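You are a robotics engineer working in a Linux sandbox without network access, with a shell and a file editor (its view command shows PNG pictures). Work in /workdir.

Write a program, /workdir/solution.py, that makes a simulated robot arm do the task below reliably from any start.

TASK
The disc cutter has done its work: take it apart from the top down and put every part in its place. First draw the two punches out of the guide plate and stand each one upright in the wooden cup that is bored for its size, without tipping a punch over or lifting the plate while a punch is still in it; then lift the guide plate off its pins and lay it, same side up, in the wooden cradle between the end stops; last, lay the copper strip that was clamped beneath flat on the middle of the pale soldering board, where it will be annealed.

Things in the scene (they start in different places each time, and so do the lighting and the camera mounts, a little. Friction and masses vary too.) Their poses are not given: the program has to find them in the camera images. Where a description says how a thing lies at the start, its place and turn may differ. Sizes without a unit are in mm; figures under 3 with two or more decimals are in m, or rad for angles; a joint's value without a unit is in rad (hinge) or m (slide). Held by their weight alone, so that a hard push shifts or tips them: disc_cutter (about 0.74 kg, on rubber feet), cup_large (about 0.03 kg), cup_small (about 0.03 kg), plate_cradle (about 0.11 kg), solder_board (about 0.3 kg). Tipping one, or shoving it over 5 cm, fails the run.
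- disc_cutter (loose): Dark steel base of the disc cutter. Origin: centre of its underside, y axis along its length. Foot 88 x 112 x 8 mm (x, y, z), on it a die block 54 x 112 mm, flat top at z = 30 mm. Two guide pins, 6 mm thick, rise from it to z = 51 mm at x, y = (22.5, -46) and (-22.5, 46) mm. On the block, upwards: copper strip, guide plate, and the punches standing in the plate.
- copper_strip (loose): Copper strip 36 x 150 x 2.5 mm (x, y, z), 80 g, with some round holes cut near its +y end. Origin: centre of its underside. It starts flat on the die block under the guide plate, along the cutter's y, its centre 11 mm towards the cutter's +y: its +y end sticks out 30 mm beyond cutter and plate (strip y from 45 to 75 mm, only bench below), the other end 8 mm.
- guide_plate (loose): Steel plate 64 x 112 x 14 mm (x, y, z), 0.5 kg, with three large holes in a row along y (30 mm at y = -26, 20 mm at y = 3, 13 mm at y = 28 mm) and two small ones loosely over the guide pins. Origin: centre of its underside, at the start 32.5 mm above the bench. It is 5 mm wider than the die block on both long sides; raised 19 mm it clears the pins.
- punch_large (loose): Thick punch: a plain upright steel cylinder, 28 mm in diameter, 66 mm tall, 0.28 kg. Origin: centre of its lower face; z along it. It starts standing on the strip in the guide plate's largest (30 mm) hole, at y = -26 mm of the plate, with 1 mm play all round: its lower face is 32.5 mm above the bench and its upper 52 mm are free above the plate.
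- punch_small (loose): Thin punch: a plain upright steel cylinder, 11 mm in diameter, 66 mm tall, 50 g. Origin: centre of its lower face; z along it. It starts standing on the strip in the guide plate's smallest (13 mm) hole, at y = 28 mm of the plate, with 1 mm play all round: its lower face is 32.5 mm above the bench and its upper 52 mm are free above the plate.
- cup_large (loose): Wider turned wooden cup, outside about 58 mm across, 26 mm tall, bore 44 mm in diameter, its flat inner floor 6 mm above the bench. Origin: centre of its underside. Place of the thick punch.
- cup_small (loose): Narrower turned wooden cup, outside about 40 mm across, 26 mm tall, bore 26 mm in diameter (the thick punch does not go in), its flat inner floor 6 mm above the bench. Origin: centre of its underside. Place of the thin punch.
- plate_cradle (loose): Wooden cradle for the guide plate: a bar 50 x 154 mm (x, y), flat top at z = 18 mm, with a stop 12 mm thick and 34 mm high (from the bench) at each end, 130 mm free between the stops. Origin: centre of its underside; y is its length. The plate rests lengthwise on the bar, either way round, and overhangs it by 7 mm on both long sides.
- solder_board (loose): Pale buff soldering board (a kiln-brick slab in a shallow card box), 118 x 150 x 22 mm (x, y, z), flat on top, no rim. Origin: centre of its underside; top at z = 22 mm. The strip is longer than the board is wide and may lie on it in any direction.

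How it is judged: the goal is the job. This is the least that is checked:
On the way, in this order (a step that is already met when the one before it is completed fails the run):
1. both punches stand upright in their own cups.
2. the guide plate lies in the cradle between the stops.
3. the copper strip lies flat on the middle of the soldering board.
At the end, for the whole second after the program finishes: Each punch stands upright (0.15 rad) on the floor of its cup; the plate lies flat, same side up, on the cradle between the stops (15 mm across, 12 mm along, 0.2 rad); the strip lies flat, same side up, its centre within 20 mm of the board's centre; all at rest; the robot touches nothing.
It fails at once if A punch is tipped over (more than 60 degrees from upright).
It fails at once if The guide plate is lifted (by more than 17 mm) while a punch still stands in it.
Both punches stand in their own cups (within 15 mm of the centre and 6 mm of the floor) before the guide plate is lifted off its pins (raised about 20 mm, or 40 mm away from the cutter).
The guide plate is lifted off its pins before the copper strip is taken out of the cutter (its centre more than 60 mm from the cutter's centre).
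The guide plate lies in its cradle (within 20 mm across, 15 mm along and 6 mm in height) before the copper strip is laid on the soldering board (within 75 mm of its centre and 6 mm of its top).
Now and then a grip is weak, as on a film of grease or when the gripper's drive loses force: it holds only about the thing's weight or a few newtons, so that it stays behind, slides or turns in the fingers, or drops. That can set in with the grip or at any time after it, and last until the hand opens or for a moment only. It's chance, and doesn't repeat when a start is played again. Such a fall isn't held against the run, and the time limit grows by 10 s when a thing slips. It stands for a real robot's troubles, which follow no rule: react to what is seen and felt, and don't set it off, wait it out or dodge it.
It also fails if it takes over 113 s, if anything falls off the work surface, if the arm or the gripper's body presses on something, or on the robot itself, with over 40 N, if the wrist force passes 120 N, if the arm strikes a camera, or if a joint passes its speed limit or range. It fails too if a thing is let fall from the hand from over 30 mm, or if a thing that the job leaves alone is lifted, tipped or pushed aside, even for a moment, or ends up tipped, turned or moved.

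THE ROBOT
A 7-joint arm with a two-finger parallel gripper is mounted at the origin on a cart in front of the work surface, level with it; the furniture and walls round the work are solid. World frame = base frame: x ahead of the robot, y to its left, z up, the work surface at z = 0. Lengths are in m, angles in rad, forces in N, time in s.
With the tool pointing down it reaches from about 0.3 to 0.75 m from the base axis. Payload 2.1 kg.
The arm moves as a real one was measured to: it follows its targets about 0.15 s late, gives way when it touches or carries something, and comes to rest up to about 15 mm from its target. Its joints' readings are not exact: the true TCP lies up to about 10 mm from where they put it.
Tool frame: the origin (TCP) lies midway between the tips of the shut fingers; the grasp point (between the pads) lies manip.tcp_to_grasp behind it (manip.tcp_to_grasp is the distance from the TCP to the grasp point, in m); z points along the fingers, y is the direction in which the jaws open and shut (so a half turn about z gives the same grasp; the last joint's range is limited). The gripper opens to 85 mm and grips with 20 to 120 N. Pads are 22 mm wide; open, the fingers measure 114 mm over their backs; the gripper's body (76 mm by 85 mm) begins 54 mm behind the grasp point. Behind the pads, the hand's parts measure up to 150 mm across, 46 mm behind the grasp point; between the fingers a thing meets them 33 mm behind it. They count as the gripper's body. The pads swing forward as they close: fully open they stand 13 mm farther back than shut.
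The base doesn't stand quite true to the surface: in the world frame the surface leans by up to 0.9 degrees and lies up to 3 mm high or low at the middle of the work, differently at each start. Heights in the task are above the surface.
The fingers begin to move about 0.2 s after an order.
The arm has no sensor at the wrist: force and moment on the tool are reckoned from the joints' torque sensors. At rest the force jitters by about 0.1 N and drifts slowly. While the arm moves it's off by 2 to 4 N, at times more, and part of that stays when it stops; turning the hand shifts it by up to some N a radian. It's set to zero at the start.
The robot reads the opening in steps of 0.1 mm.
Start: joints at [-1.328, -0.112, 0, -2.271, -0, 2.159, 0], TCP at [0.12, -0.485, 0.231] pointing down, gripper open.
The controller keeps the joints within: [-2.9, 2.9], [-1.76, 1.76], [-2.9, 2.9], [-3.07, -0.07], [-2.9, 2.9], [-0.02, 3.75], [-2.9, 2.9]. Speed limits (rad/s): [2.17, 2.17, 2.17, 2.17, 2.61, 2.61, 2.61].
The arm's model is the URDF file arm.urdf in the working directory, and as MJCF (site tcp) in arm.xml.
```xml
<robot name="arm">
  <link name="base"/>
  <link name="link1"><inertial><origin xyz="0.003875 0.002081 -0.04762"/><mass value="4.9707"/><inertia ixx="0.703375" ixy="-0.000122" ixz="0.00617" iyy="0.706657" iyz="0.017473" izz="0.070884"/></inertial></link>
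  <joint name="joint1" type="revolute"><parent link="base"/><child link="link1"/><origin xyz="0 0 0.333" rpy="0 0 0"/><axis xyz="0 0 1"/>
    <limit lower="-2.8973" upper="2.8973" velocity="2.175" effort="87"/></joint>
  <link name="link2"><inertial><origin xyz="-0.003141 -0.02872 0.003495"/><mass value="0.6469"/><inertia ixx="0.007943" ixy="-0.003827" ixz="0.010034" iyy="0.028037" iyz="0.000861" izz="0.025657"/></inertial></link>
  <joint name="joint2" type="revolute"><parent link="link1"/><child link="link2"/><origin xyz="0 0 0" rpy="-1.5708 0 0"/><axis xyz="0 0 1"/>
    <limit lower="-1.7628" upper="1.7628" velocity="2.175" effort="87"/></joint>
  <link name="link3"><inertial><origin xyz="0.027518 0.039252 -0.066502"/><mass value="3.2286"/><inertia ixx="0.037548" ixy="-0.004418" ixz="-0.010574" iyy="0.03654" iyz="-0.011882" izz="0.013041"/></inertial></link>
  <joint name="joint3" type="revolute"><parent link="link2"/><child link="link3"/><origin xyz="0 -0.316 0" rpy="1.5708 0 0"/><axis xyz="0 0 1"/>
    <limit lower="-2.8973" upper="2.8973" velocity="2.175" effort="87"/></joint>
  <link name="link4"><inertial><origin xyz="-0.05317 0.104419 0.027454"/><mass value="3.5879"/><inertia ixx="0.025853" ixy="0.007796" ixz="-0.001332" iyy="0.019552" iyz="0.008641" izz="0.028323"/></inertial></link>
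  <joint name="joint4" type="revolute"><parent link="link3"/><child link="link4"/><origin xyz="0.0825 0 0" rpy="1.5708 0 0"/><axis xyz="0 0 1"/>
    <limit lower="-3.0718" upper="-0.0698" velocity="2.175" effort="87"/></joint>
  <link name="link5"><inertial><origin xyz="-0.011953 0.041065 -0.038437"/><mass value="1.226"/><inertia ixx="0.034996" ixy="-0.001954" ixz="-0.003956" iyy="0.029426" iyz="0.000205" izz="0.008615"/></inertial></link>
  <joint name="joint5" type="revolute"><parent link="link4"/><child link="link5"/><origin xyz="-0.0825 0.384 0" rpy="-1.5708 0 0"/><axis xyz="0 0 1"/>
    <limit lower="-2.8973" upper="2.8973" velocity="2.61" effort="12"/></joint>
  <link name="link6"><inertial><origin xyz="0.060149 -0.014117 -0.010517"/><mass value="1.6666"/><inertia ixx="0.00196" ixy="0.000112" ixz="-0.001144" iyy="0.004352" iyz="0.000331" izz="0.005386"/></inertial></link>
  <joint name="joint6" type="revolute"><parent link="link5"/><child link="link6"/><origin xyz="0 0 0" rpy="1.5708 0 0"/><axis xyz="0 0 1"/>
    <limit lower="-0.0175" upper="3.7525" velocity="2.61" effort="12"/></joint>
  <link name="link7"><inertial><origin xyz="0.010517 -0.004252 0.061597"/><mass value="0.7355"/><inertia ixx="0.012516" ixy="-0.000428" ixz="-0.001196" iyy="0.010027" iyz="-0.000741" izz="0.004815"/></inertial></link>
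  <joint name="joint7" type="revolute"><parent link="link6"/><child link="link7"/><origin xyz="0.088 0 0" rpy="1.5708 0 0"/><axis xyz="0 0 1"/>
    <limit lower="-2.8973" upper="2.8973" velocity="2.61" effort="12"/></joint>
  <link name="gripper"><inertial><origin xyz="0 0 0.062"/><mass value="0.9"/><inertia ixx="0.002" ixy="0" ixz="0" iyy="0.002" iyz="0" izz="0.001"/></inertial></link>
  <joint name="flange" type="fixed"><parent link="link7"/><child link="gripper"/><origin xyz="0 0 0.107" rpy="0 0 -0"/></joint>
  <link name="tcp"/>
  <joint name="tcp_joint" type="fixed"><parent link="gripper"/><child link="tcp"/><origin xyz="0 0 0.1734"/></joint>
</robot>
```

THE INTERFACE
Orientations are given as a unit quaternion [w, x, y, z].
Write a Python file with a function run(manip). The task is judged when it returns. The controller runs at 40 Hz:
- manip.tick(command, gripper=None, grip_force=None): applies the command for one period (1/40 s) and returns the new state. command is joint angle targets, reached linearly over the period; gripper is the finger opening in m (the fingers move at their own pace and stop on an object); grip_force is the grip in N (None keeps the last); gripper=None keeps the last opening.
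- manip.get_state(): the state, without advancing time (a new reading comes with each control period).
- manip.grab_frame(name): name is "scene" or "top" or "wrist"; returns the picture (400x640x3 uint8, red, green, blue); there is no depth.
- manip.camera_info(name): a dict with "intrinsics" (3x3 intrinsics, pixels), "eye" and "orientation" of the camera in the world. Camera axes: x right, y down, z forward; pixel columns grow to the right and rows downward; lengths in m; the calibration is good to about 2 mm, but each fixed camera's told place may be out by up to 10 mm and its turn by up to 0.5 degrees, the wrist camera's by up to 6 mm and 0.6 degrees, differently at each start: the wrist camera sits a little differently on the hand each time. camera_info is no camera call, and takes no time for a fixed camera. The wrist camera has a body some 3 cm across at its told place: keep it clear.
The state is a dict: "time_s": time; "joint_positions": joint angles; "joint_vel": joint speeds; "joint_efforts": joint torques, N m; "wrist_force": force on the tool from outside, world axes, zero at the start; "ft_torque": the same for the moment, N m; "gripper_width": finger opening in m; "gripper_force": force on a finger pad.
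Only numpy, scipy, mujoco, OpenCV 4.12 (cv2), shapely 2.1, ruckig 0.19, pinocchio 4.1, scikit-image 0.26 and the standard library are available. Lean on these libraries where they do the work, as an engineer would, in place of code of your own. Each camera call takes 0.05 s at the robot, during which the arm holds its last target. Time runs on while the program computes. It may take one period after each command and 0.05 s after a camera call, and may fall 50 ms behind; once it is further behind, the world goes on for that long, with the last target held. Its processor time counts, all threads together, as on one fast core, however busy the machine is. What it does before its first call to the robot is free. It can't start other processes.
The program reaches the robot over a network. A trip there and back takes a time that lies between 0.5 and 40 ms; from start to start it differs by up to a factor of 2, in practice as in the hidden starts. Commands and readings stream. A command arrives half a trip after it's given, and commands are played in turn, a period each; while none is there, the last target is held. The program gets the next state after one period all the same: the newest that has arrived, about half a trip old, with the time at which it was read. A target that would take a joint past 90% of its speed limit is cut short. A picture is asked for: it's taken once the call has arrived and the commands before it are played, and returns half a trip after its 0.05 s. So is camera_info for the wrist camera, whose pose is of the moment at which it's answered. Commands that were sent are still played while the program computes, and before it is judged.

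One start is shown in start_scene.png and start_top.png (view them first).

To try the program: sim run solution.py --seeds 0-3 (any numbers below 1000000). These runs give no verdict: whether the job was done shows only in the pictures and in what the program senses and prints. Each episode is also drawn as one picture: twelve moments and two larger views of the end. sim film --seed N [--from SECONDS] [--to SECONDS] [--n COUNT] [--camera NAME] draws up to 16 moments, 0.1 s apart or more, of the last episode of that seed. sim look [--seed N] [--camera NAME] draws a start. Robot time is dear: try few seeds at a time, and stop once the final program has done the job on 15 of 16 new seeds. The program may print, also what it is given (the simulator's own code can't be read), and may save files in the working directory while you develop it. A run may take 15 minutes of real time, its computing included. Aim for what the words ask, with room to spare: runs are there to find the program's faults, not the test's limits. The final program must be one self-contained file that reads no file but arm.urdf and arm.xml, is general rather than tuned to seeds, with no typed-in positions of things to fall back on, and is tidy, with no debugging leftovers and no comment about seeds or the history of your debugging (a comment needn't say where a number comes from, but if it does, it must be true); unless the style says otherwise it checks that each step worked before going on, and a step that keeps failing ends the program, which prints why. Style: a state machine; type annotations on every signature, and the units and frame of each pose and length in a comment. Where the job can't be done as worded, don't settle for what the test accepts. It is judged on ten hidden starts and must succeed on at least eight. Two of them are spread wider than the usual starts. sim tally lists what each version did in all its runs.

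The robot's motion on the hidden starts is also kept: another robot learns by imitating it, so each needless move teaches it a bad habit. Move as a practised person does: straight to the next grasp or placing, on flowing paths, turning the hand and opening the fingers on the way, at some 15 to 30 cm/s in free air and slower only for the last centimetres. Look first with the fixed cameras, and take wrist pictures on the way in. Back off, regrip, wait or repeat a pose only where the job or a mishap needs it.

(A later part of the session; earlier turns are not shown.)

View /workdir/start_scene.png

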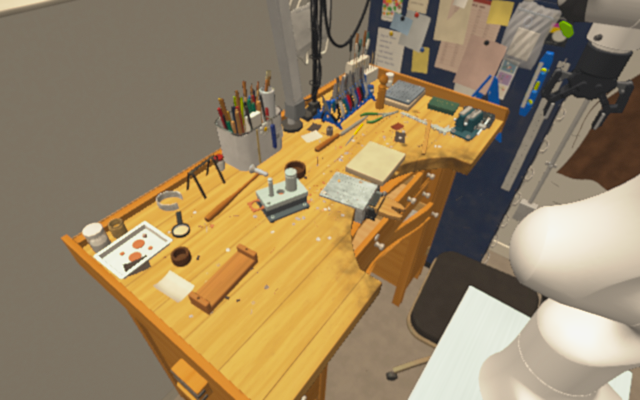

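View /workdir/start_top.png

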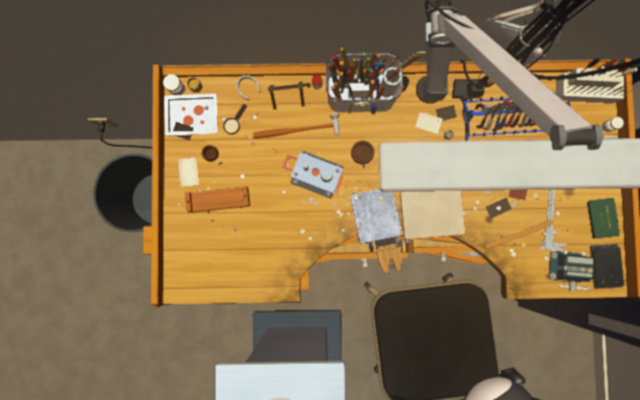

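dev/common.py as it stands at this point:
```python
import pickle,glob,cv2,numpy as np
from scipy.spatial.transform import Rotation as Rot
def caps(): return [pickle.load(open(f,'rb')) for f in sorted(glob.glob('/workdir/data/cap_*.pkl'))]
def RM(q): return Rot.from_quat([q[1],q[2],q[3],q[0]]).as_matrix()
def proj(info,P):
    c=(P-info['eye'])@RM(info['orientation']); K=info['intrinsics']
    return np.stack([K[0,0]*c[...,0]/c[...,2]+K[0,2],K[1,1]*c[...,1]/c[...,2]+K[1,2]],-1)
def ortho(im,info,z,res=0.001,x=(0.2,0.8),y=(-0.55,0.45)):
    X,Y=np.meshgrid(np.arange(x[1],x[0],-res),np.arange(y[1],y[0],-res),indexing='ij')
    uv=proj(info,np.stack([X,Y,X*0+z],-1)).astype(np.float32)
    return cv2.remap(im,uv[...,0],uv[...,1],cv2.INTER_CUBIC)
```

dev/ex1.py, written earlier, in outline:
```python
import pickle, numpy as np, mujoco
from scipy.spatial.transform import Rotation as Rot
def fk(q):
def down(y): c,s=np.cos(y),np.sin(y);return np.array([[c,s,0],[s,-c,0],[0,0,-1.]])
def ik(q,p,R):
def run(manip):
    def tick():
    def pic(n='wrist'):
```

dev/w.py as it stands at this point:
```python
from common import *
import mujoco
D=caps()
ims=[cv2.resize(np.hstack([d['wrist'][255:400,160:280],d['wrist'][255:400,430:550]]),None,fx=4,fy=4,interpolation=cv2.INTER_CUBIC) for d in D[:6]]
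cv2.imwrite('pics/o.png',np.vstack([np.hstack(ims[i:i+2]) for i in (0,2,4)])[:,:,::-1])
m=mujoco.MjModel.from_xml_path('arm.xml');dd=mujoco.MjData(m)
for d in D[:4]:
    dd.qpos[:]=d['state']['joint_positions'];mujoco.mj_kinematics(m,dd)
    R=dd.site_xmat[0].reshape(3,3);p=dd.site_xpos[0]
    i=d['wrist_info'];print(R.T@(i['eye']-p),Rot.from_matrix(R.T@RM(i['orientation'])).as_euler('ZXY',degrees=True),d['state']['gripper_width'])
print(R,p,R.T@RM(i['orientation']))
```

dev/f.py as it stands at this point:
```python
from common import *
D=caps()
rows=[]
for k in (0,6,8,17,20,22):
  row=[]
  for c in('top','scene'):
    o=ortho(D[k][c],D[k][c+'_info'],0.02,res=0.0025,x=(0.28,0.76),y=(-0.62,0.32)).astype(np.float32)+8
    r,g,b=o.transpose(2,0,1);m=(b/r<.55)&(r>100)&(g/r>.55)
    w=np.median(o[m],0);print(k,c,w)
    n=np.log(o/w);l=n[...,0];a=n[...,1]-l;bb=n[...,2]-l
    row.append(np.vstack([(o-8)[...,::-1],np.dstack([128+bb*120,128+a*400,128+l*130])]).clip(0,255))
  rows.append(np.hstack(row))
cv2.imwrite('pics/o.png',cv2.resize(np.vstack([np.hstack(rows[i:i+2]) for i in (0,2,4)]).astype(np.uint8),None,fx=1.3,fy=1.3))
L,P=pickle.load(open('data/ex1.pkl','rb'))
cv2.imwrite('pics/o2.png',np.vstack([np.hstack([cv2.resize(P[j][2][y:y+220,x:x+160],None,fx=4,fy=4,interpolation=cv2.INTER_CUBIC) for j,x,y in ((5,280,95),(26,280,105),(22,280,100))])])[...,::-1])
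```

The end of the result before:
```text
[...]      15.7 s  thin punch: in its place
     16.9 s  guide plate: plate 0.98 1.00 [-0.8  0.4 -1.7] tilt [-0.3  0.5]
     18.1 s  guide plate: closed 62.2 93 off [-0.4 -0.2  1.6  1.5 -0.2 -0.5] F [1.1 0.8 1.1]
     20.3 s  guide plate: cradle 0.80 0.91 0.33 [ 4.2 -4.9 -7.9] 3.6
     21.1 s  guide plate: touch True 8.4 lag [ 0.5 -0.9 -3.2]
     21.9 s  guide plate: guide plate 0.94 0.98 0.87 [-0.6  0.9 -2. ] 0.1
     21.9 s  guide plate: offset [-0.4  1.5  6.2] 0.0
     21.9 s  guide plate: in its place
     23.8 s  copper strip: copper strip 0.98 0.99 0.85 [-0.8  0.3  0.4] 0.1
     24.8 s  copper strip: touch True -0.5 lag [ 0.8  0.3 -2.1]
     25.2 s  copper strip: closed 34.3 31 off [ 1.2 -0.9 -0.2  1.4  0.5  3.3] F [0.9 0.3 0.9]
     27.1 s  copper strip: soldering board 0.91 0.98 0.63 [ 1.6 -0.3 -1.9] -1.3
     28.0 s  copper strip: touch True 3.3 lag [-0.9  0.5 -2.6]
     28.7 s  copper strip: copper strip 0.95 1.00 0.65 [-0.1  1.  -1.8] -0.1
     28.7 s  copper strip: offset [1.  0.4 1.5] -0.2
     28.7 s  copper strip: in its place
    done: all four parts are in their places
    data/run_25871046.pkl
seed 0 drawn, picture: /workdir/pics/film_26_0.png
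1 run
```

```bash
cd /workdir; cat > dev/show.py <<'E'
import sys,pickle,glob
exec(open('/workdir/solution.py').read())
np.set_printoptions(precision=1,suppress=True,linewidth=200)
f=sys.argv[1] if len(sys.argv)>1 and sys.argv[1]!='-' else sorted(glob.glob('data/run_*'))[-1]
L,Pc=pickle.load(open(f if '/' in f else 'data/run_%s.pkl'%f,'rb'))
SH={s.name:s for s in list(globals().values()) if isinstance(s,Shape)}
def pics(t0=0,t1=999):
    ims=[]
    for p in Pc[3:]:
        if not t0<=p['t']<=t1: continue
        o=p['im'].copy()
        if 'K' in p:
            v=View(o,p['K'],p['C']);v.hidden=p['hidden']
            for n,pose,sc in p['fits'][-3:]:
                px=v.project(outline(v,SH[n],pose,5,True)[0])
                for a,s in zip(px,v.shows(px)): cv2.circle(o,tuple(np.round(a).astype(int)),1,(0,255,0) if s else (0,80,255),-1)
        cv2.putText(o,'%.1f'%p['t'],(5,20),0,.7,(255,255,255),2);ims.append(o)
    ims=ims[:15]
    while len(ims)%3: ims.append(ims[0]*0)
    cv2.imwrite('pics/o.png',np.vstack([np.hstack(ims[i:i+3]) for i in range(0,len(ims),3)])[...,::-1])
def plot(t0=0,t1=999):
    S=[l for l in L if t0<=l['time_s']<=t1];t=np.array([l['time_s'] for l in S]);g=lambda k:np.array([l[k] for l in S])
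    sp=np.gradient(g('x')[:,:3],t,axis=0)
    rows=[('z mm',g('x')[:,2:3]*1e3,0,160),('speed',np.c_[np.linalg.norm(sp,axis=1),sp[:,2]],-.2,.4),('lag mm',g('lag')[:,:3]*1e3,-8,8),('lag mrad',g('lag')[:,3:]*1e3,-16,16),('F',g('wrist_force'),-12,12),('w,f',np.c_[g('gripper_width')*1e3,g('gripper_force')],0,120)]
    o=np.full((len(rows)*220,1900,3),255,np.uint8);X=(t-t[0])/(t[-1]-t[0])*1890
    for s in range(int(t[0])+1,int(t[-1])+1):
        x=int((s-t[0])/(t[-1]-t[0])*1890);cv2.line(o,(x,0),(x,9999),(220,220,220));cv2.putText(o,str(s),(x,o.shape[0]-3),0,.45,(0,0,0))
    for i,(n,A,lo,hi) in enumerate(rows):
        Y=lambda a:i*220+215-(np.clip(a,lo,hi)-lo)/(hi-lo)*210
        for k in np.linspace(lo,hi,5): cv2.line(o,(0,int(Y(k))),(1900,int(Y(k))),(200,200,200));cv2.putText(o,'%g'%k,(1860,int(Y(k))),0,.4,(0,0,0))
        cv2.putText(o,n,(5,i*220+20),0,.6,(0,0,0))
        for j in range(A.shape[1]): cv2.polylines(o,[np.c_[X,Y(A[:,j])].astype(np.int32)],False,[(0,0,255),(0,160,0),(255,0,0)][j],1,cv2.LINE_AA)
    cv2.imwrite('pics/o2.png',o)
if __name__=='__main__':
    a=[float(x) for x in sys.argv[2:]];pics(*a);plot(*a)
E
python dev/show.py
```

View /workdir/pics/o.png

View /workdir/pics/o2.png

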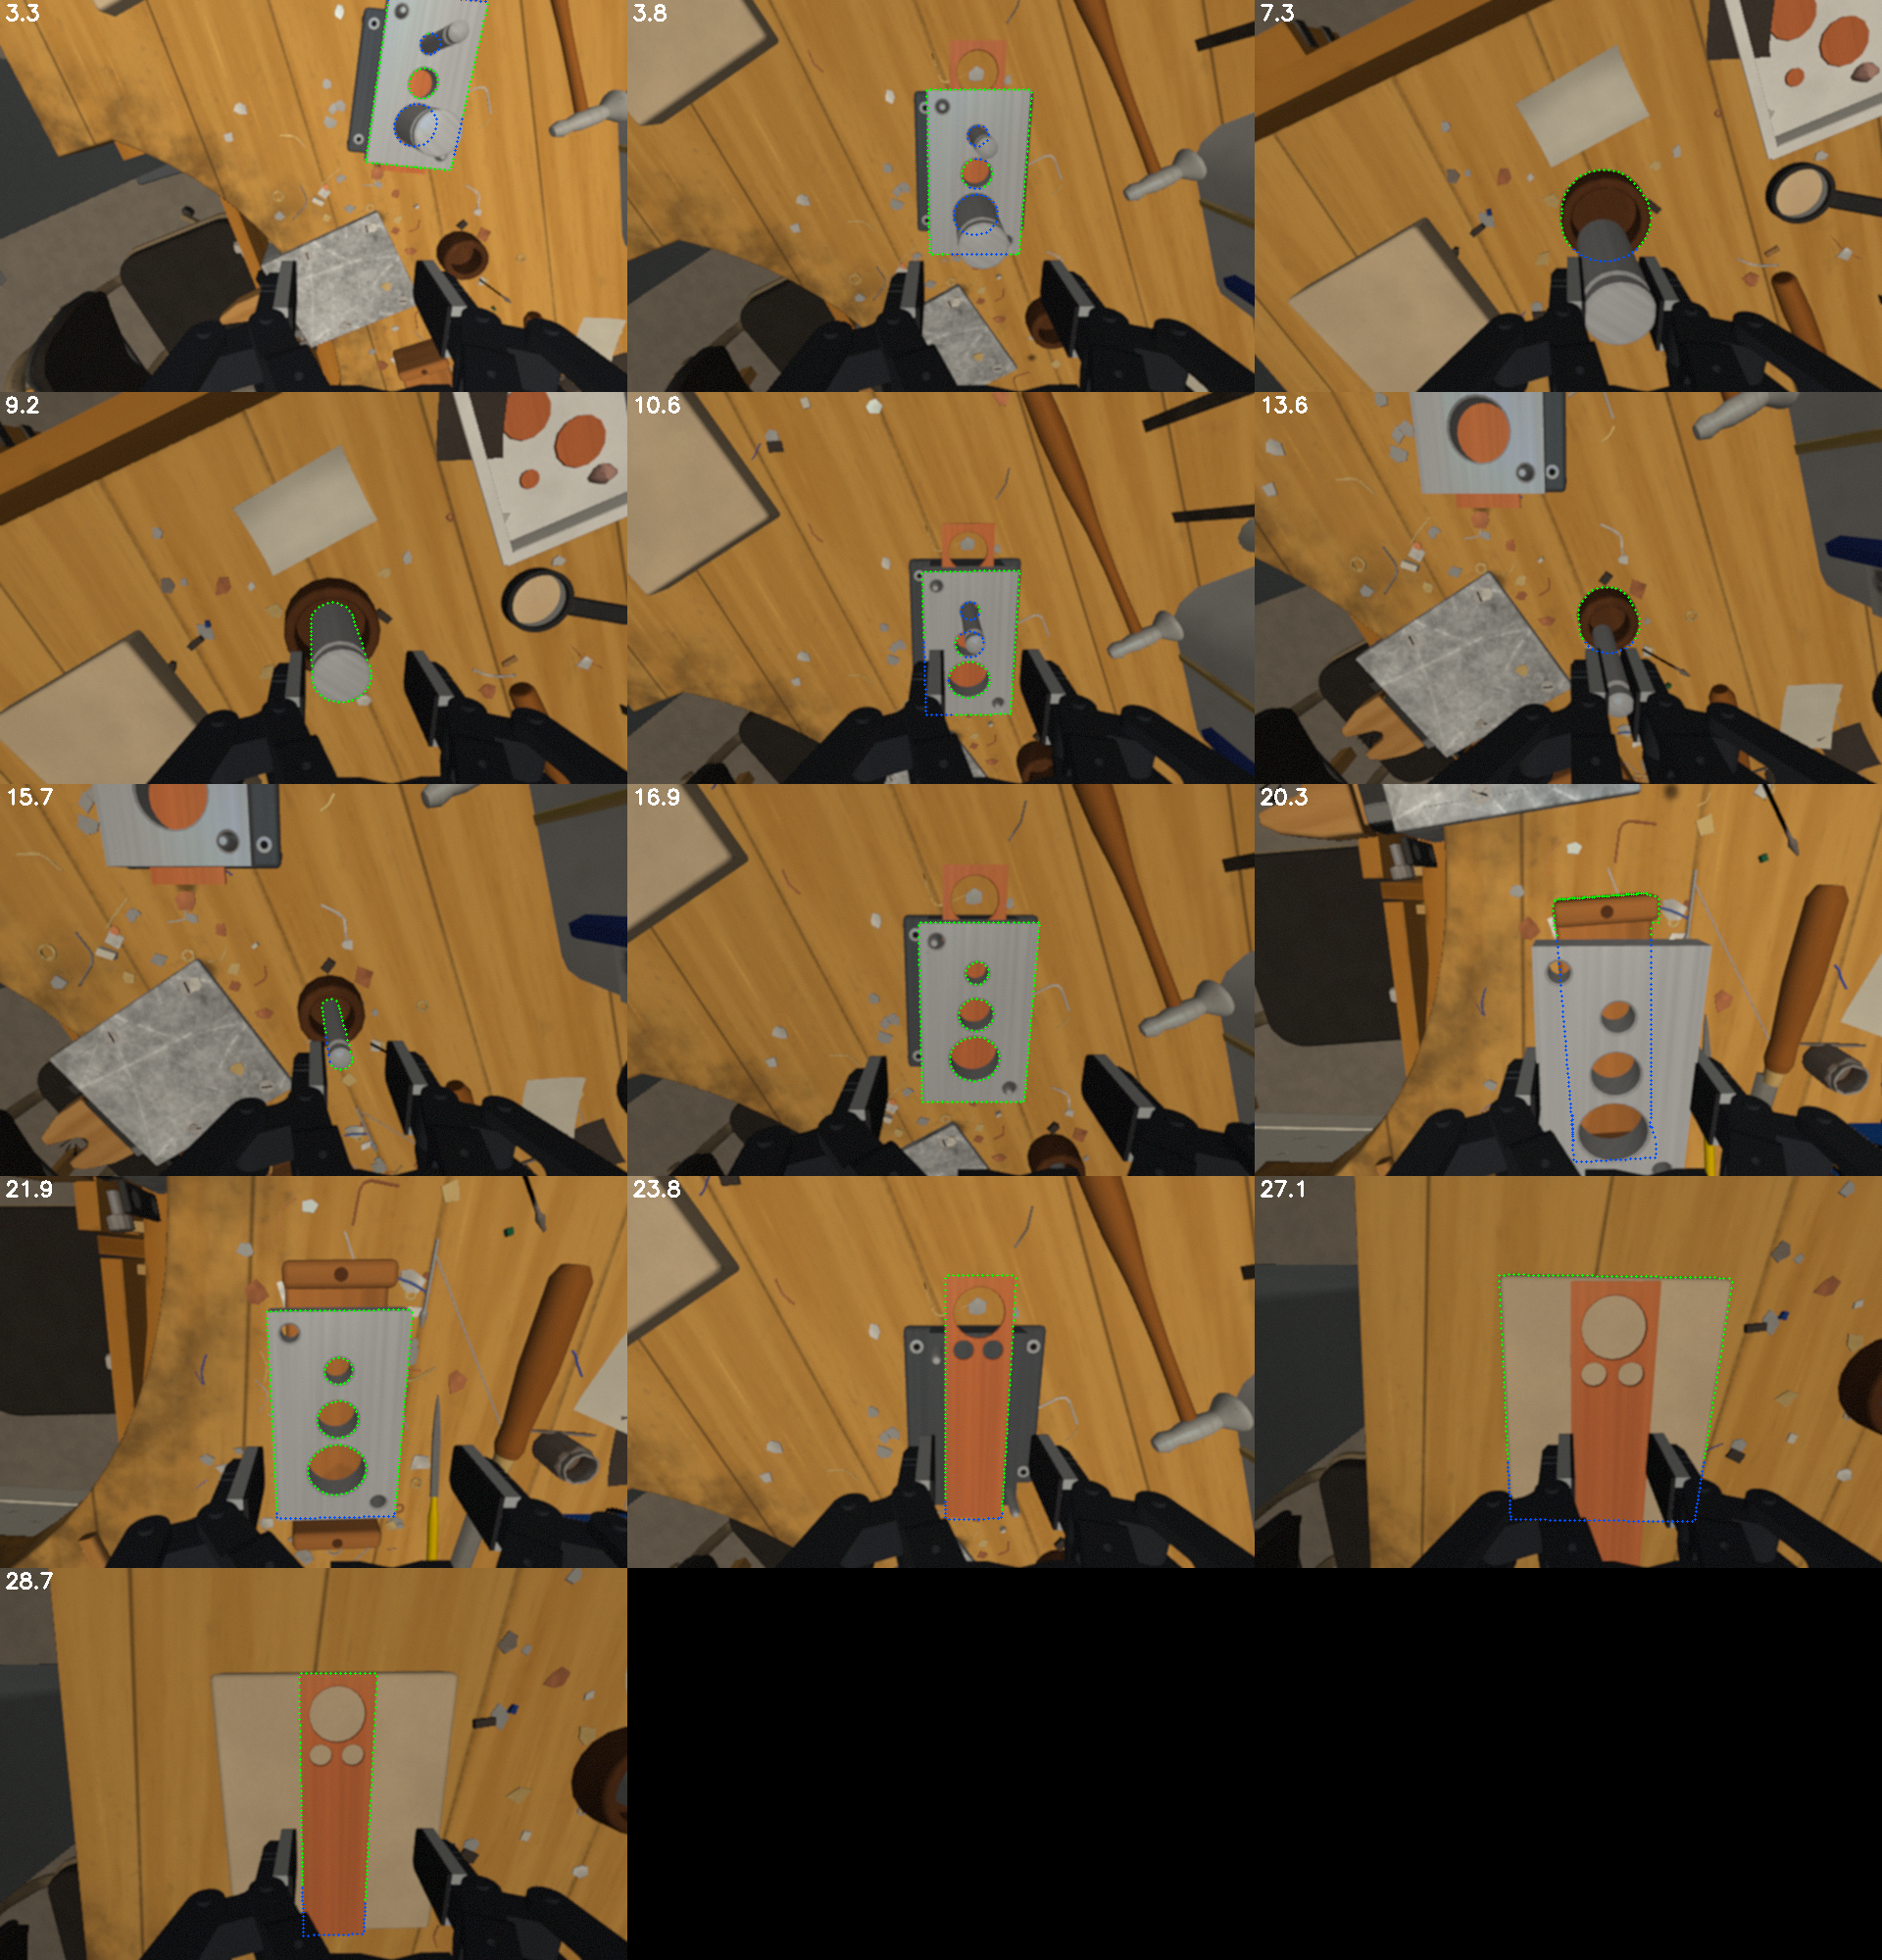

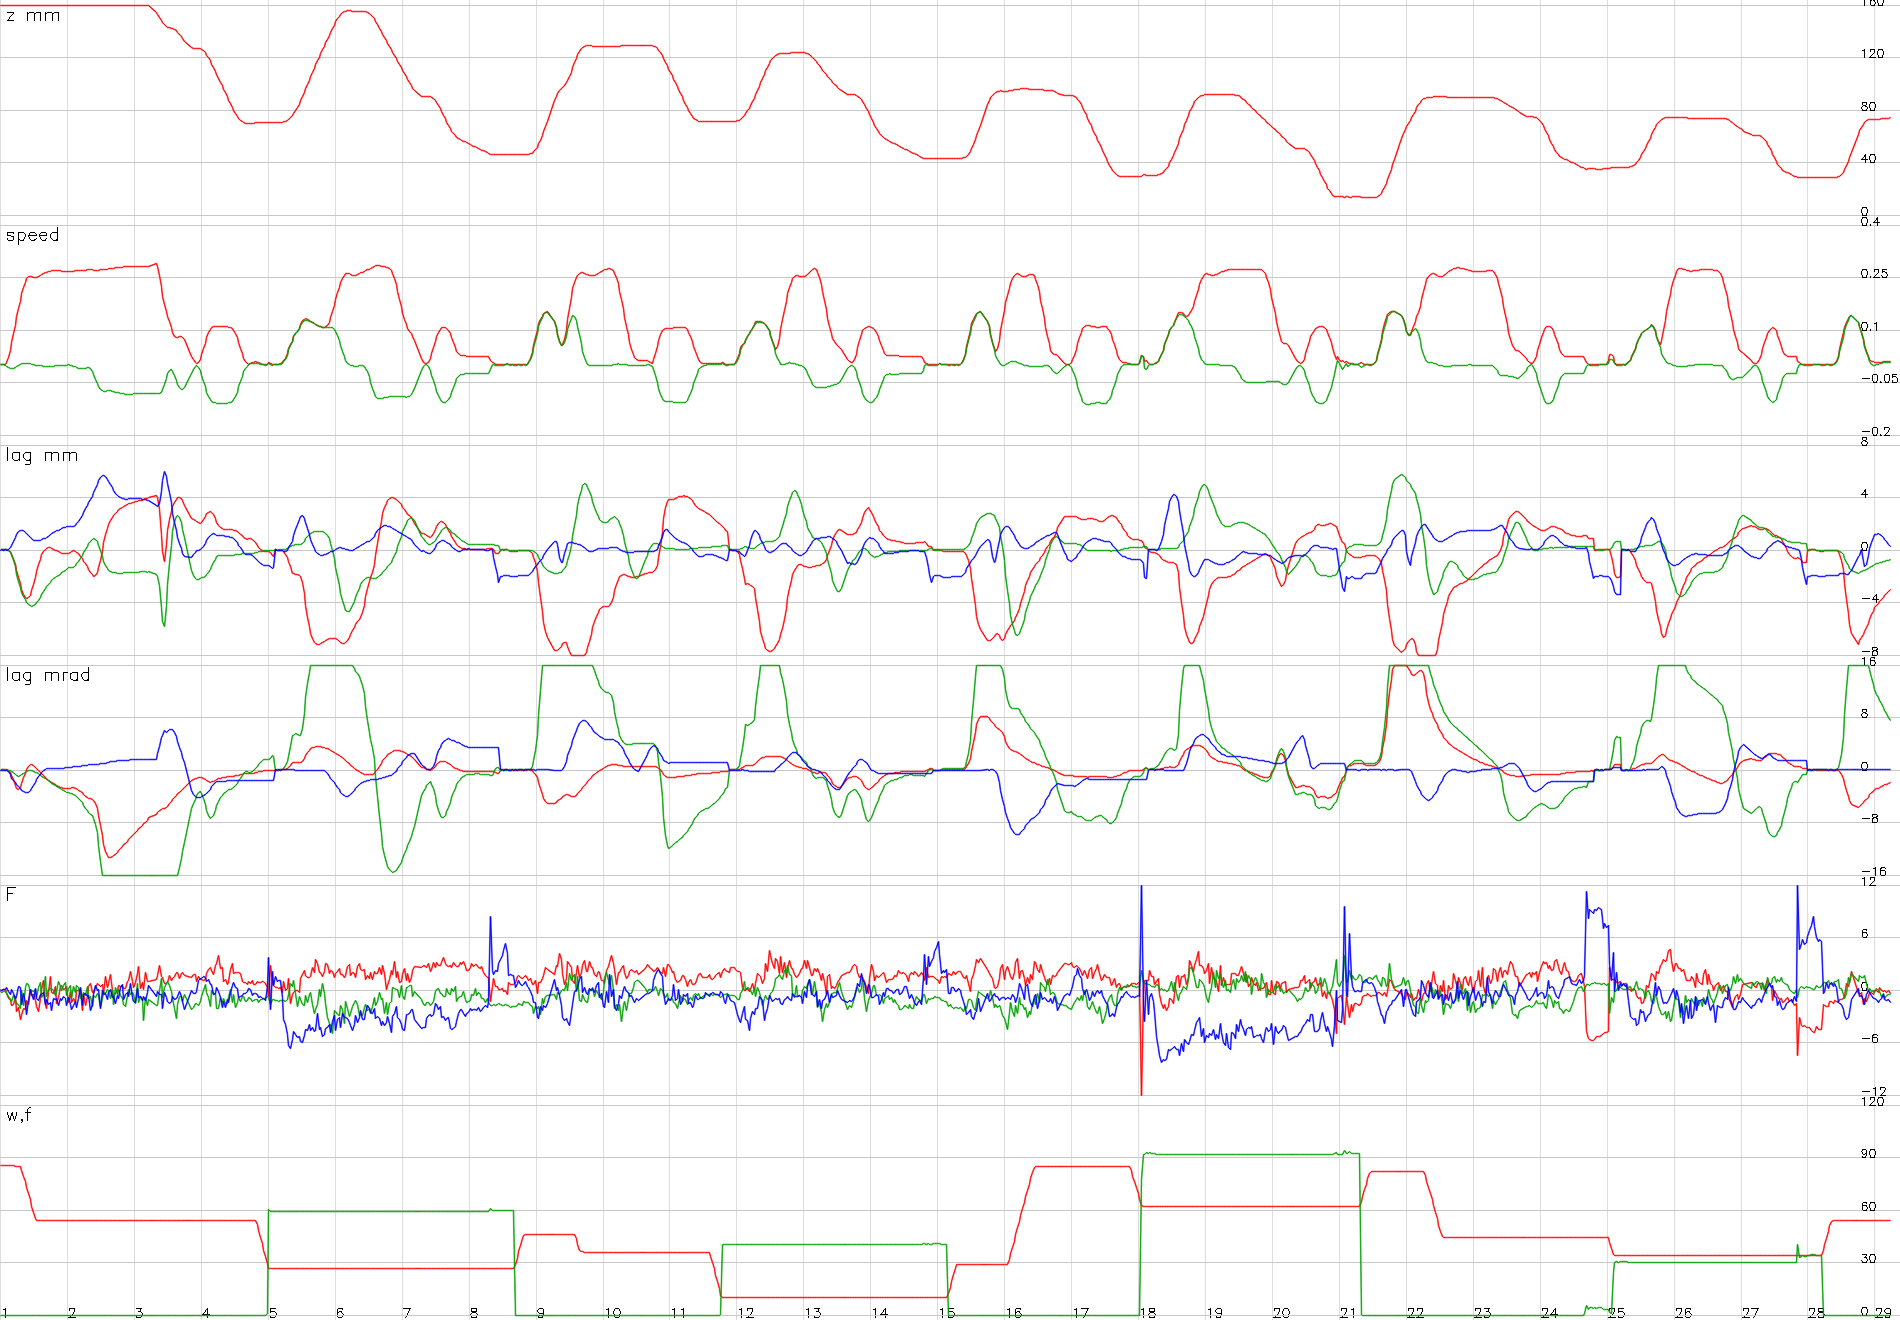

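```bash
cd /workdir; cat > dev/id2.py <<'E'
from common import *
import sys;sys.path.insert(0,'dev')
from ex1 import fk,m,d
import mujoco
from scipy.optimize import least_squares
from scipy.signal import savgol_filter
from scipy.interpolate import CubicSpline
np.set_printoptions(precision=3,suppress=True,linewidth=200)
def load(fn):
    L,P=pickle.load(open(fn,'rb'))
    if 'ex1' in fn: L=[dict(l[3],cmd=l[0],y=False) for l in L]
    g=lambda k:np.array([l[k] for l in L]);t=g('time_s');q=g('joint_positions');qc=g('cmd')
    tt=np.arange(t[0],t[-1],0.025);Q=CubicSpline(t,q)(tt);V=savgol_filter(Q,5,3,deriv=1,delta=.025,axis=0);A=savgol_filter(Q,7,3,deriv=2,delta=.025,axis=0)
    bad=np.interp(tt,t,(g('y')|(g('gripper_force')>1)).astype(float))>0
    for i in np.where(np.diff(t)>.03)[0]: bad|=(tt>t[i])&(tt<t[i+1]+.2)
    Js=[];Mq=[];G=[]
    for i in range(len(tt)):
        fk(Q[i]);J=np.zeros((6,7));mujoco.mj_jacSite(m,d,J[:3],J[3:],0);Js.append(J)
        d.qvel[:]=0;d.qacc[:]=0;mujoco.mj_inverse(m,d);gg=d.qfrc_inverse.copy();G.append(gg)
        d.qvel[:]=V[i];d.qacc[:]=A[i];mujoco.mj_inverse(m,d);Mq.append(d.qfrc_inverse-gg)
    return dict(t=t,qc=qc,tt=tt,Q=Q,V=V,J=np.array(Js),Mq=np.array(Mq),G=np.array(G),Rz=np.array([fk(x)[1][:,2] for x in Q]),mask=(abs(V)>.012)&~bad[:,None])
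DS=[load(f) for f in sys.argv[1:]]
Kq=np.array([40,30,50,25,35,25,10.])
def res(p,D,k):
    off,kx,kr,dx,dr=p[:5];Dq=p[5:12];fr=p[12:19];b=p[19:26];fl=p[26:33];dl=p[33+2*k];fs=p[34+2*k];V=D['V']
    J=D['J'].copy();J[:,:3]+=np.cross(J[:,3:].transpose(0,2,1),-off*D['Rz'][:,None]).transpose(0,2,1)
    E=np.stack([np.interp(D['tt']-dl,D['t'],D['qc'][:,j]) for j in range(7)],1)-D['Q']
    w=np.einsum('nij,nj->ni',J,E)*np.r_[[kx]*3,[kr]*3]-np.einsum('nij,nj->ni',J,V)*np.r_[[dx]*3,[dr]*3]
    return Kq*E-Dq*V+np.einsum('nij,ni->nj',J,w)-fs*(fr+fl*abs(D['G']))*np.sign(V)-D['Mq']+b
p0=np.r_[.1,750,15,37,2,[4,6,5,5,3,2,1],[.7]*7,[0]*14,[.09,1]*len(DS)]
sig=np.r_[1,1e3,30,30,3,[3]*7,[1]*14,[.03]*7,[1,.2]*len(DS)]
r=least_squares(lambda p:np.r_[np.concatenate([res(p,D,k)[D['mask']] for k,D in enumerate(DS)]),(p-p0)/sig*.3],p0,x_scale='jac',loss='soft_l1',f_scale=.2)
x=r.x;print(x[:5],x[5:12],x[12:19],x[19:26],x[26:33],x[33:],sep='\n')
for k,D in enumerate(DS): T=res(x,D,k);M=D['mask'];print(np.array([T[M[:,j],j].std() for j in range(7) if M[:,j].any()]),np.array([(T*np.sign(D['V']))[M[:,j],j].mean() for j in range(7) if M[:,j].any()]),np.array([T[M[:,j],j].mean() for j in range(7) if M[:,j].any()]))
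E
python dev/id2.py data/ex1.pkl data/run_*.pkl;python dev/id2.py data/run_*.pkl
```

```text
[  0.173 728.442  14.069  33.253   1.972]
[5.395 6.462 4.585 5.869 3.    2.178 1.093]
[1.023 0.891 0.691 0.576 0.7   0.819 0.358]
[ 0.147  1.237  0.236 -0.803  0.    -0.4    0.042]
[-0.     0.018  0.007  0.005 -0.     0.002 -0.   ]
[0.093 1.019 0.093 1.01 ]
[0.188 0.111 0.111 0.06  0.047 0.024] [ 0.012 -0.013  0.004  0.004  0.    -0.003] [-0.025  0.013 -0.001 -0.01  -0.011  0.001]
[0.152 0.201 0.113 0.044 0.02 ] [-0.018  0.01  -0.007 -0.001  0.004] [ 0.026 -0.009  0.007  0.009 -0.001]
[  0.174 715.605  14.63   31.358   1.883]
[5.249 6.461 5.    5.766 3.    2.115 1.15 ]
[0.973 0.785 0.7   0.497 0.7   0.81  0.356]
[ 0.099  1.237  0.    -0.803 -0.    -0.422  0.045]
[0.    0.02  0.    0.008 0.    0.001 0.   ]
[0.095 1.023]
[0.163 0.185 0.099 0.045 0.011] [-0.001  0.004 -0.    -0.001 -0.   ] [-0.003  0.004 -0.003 -0.001 -0.   ]
```

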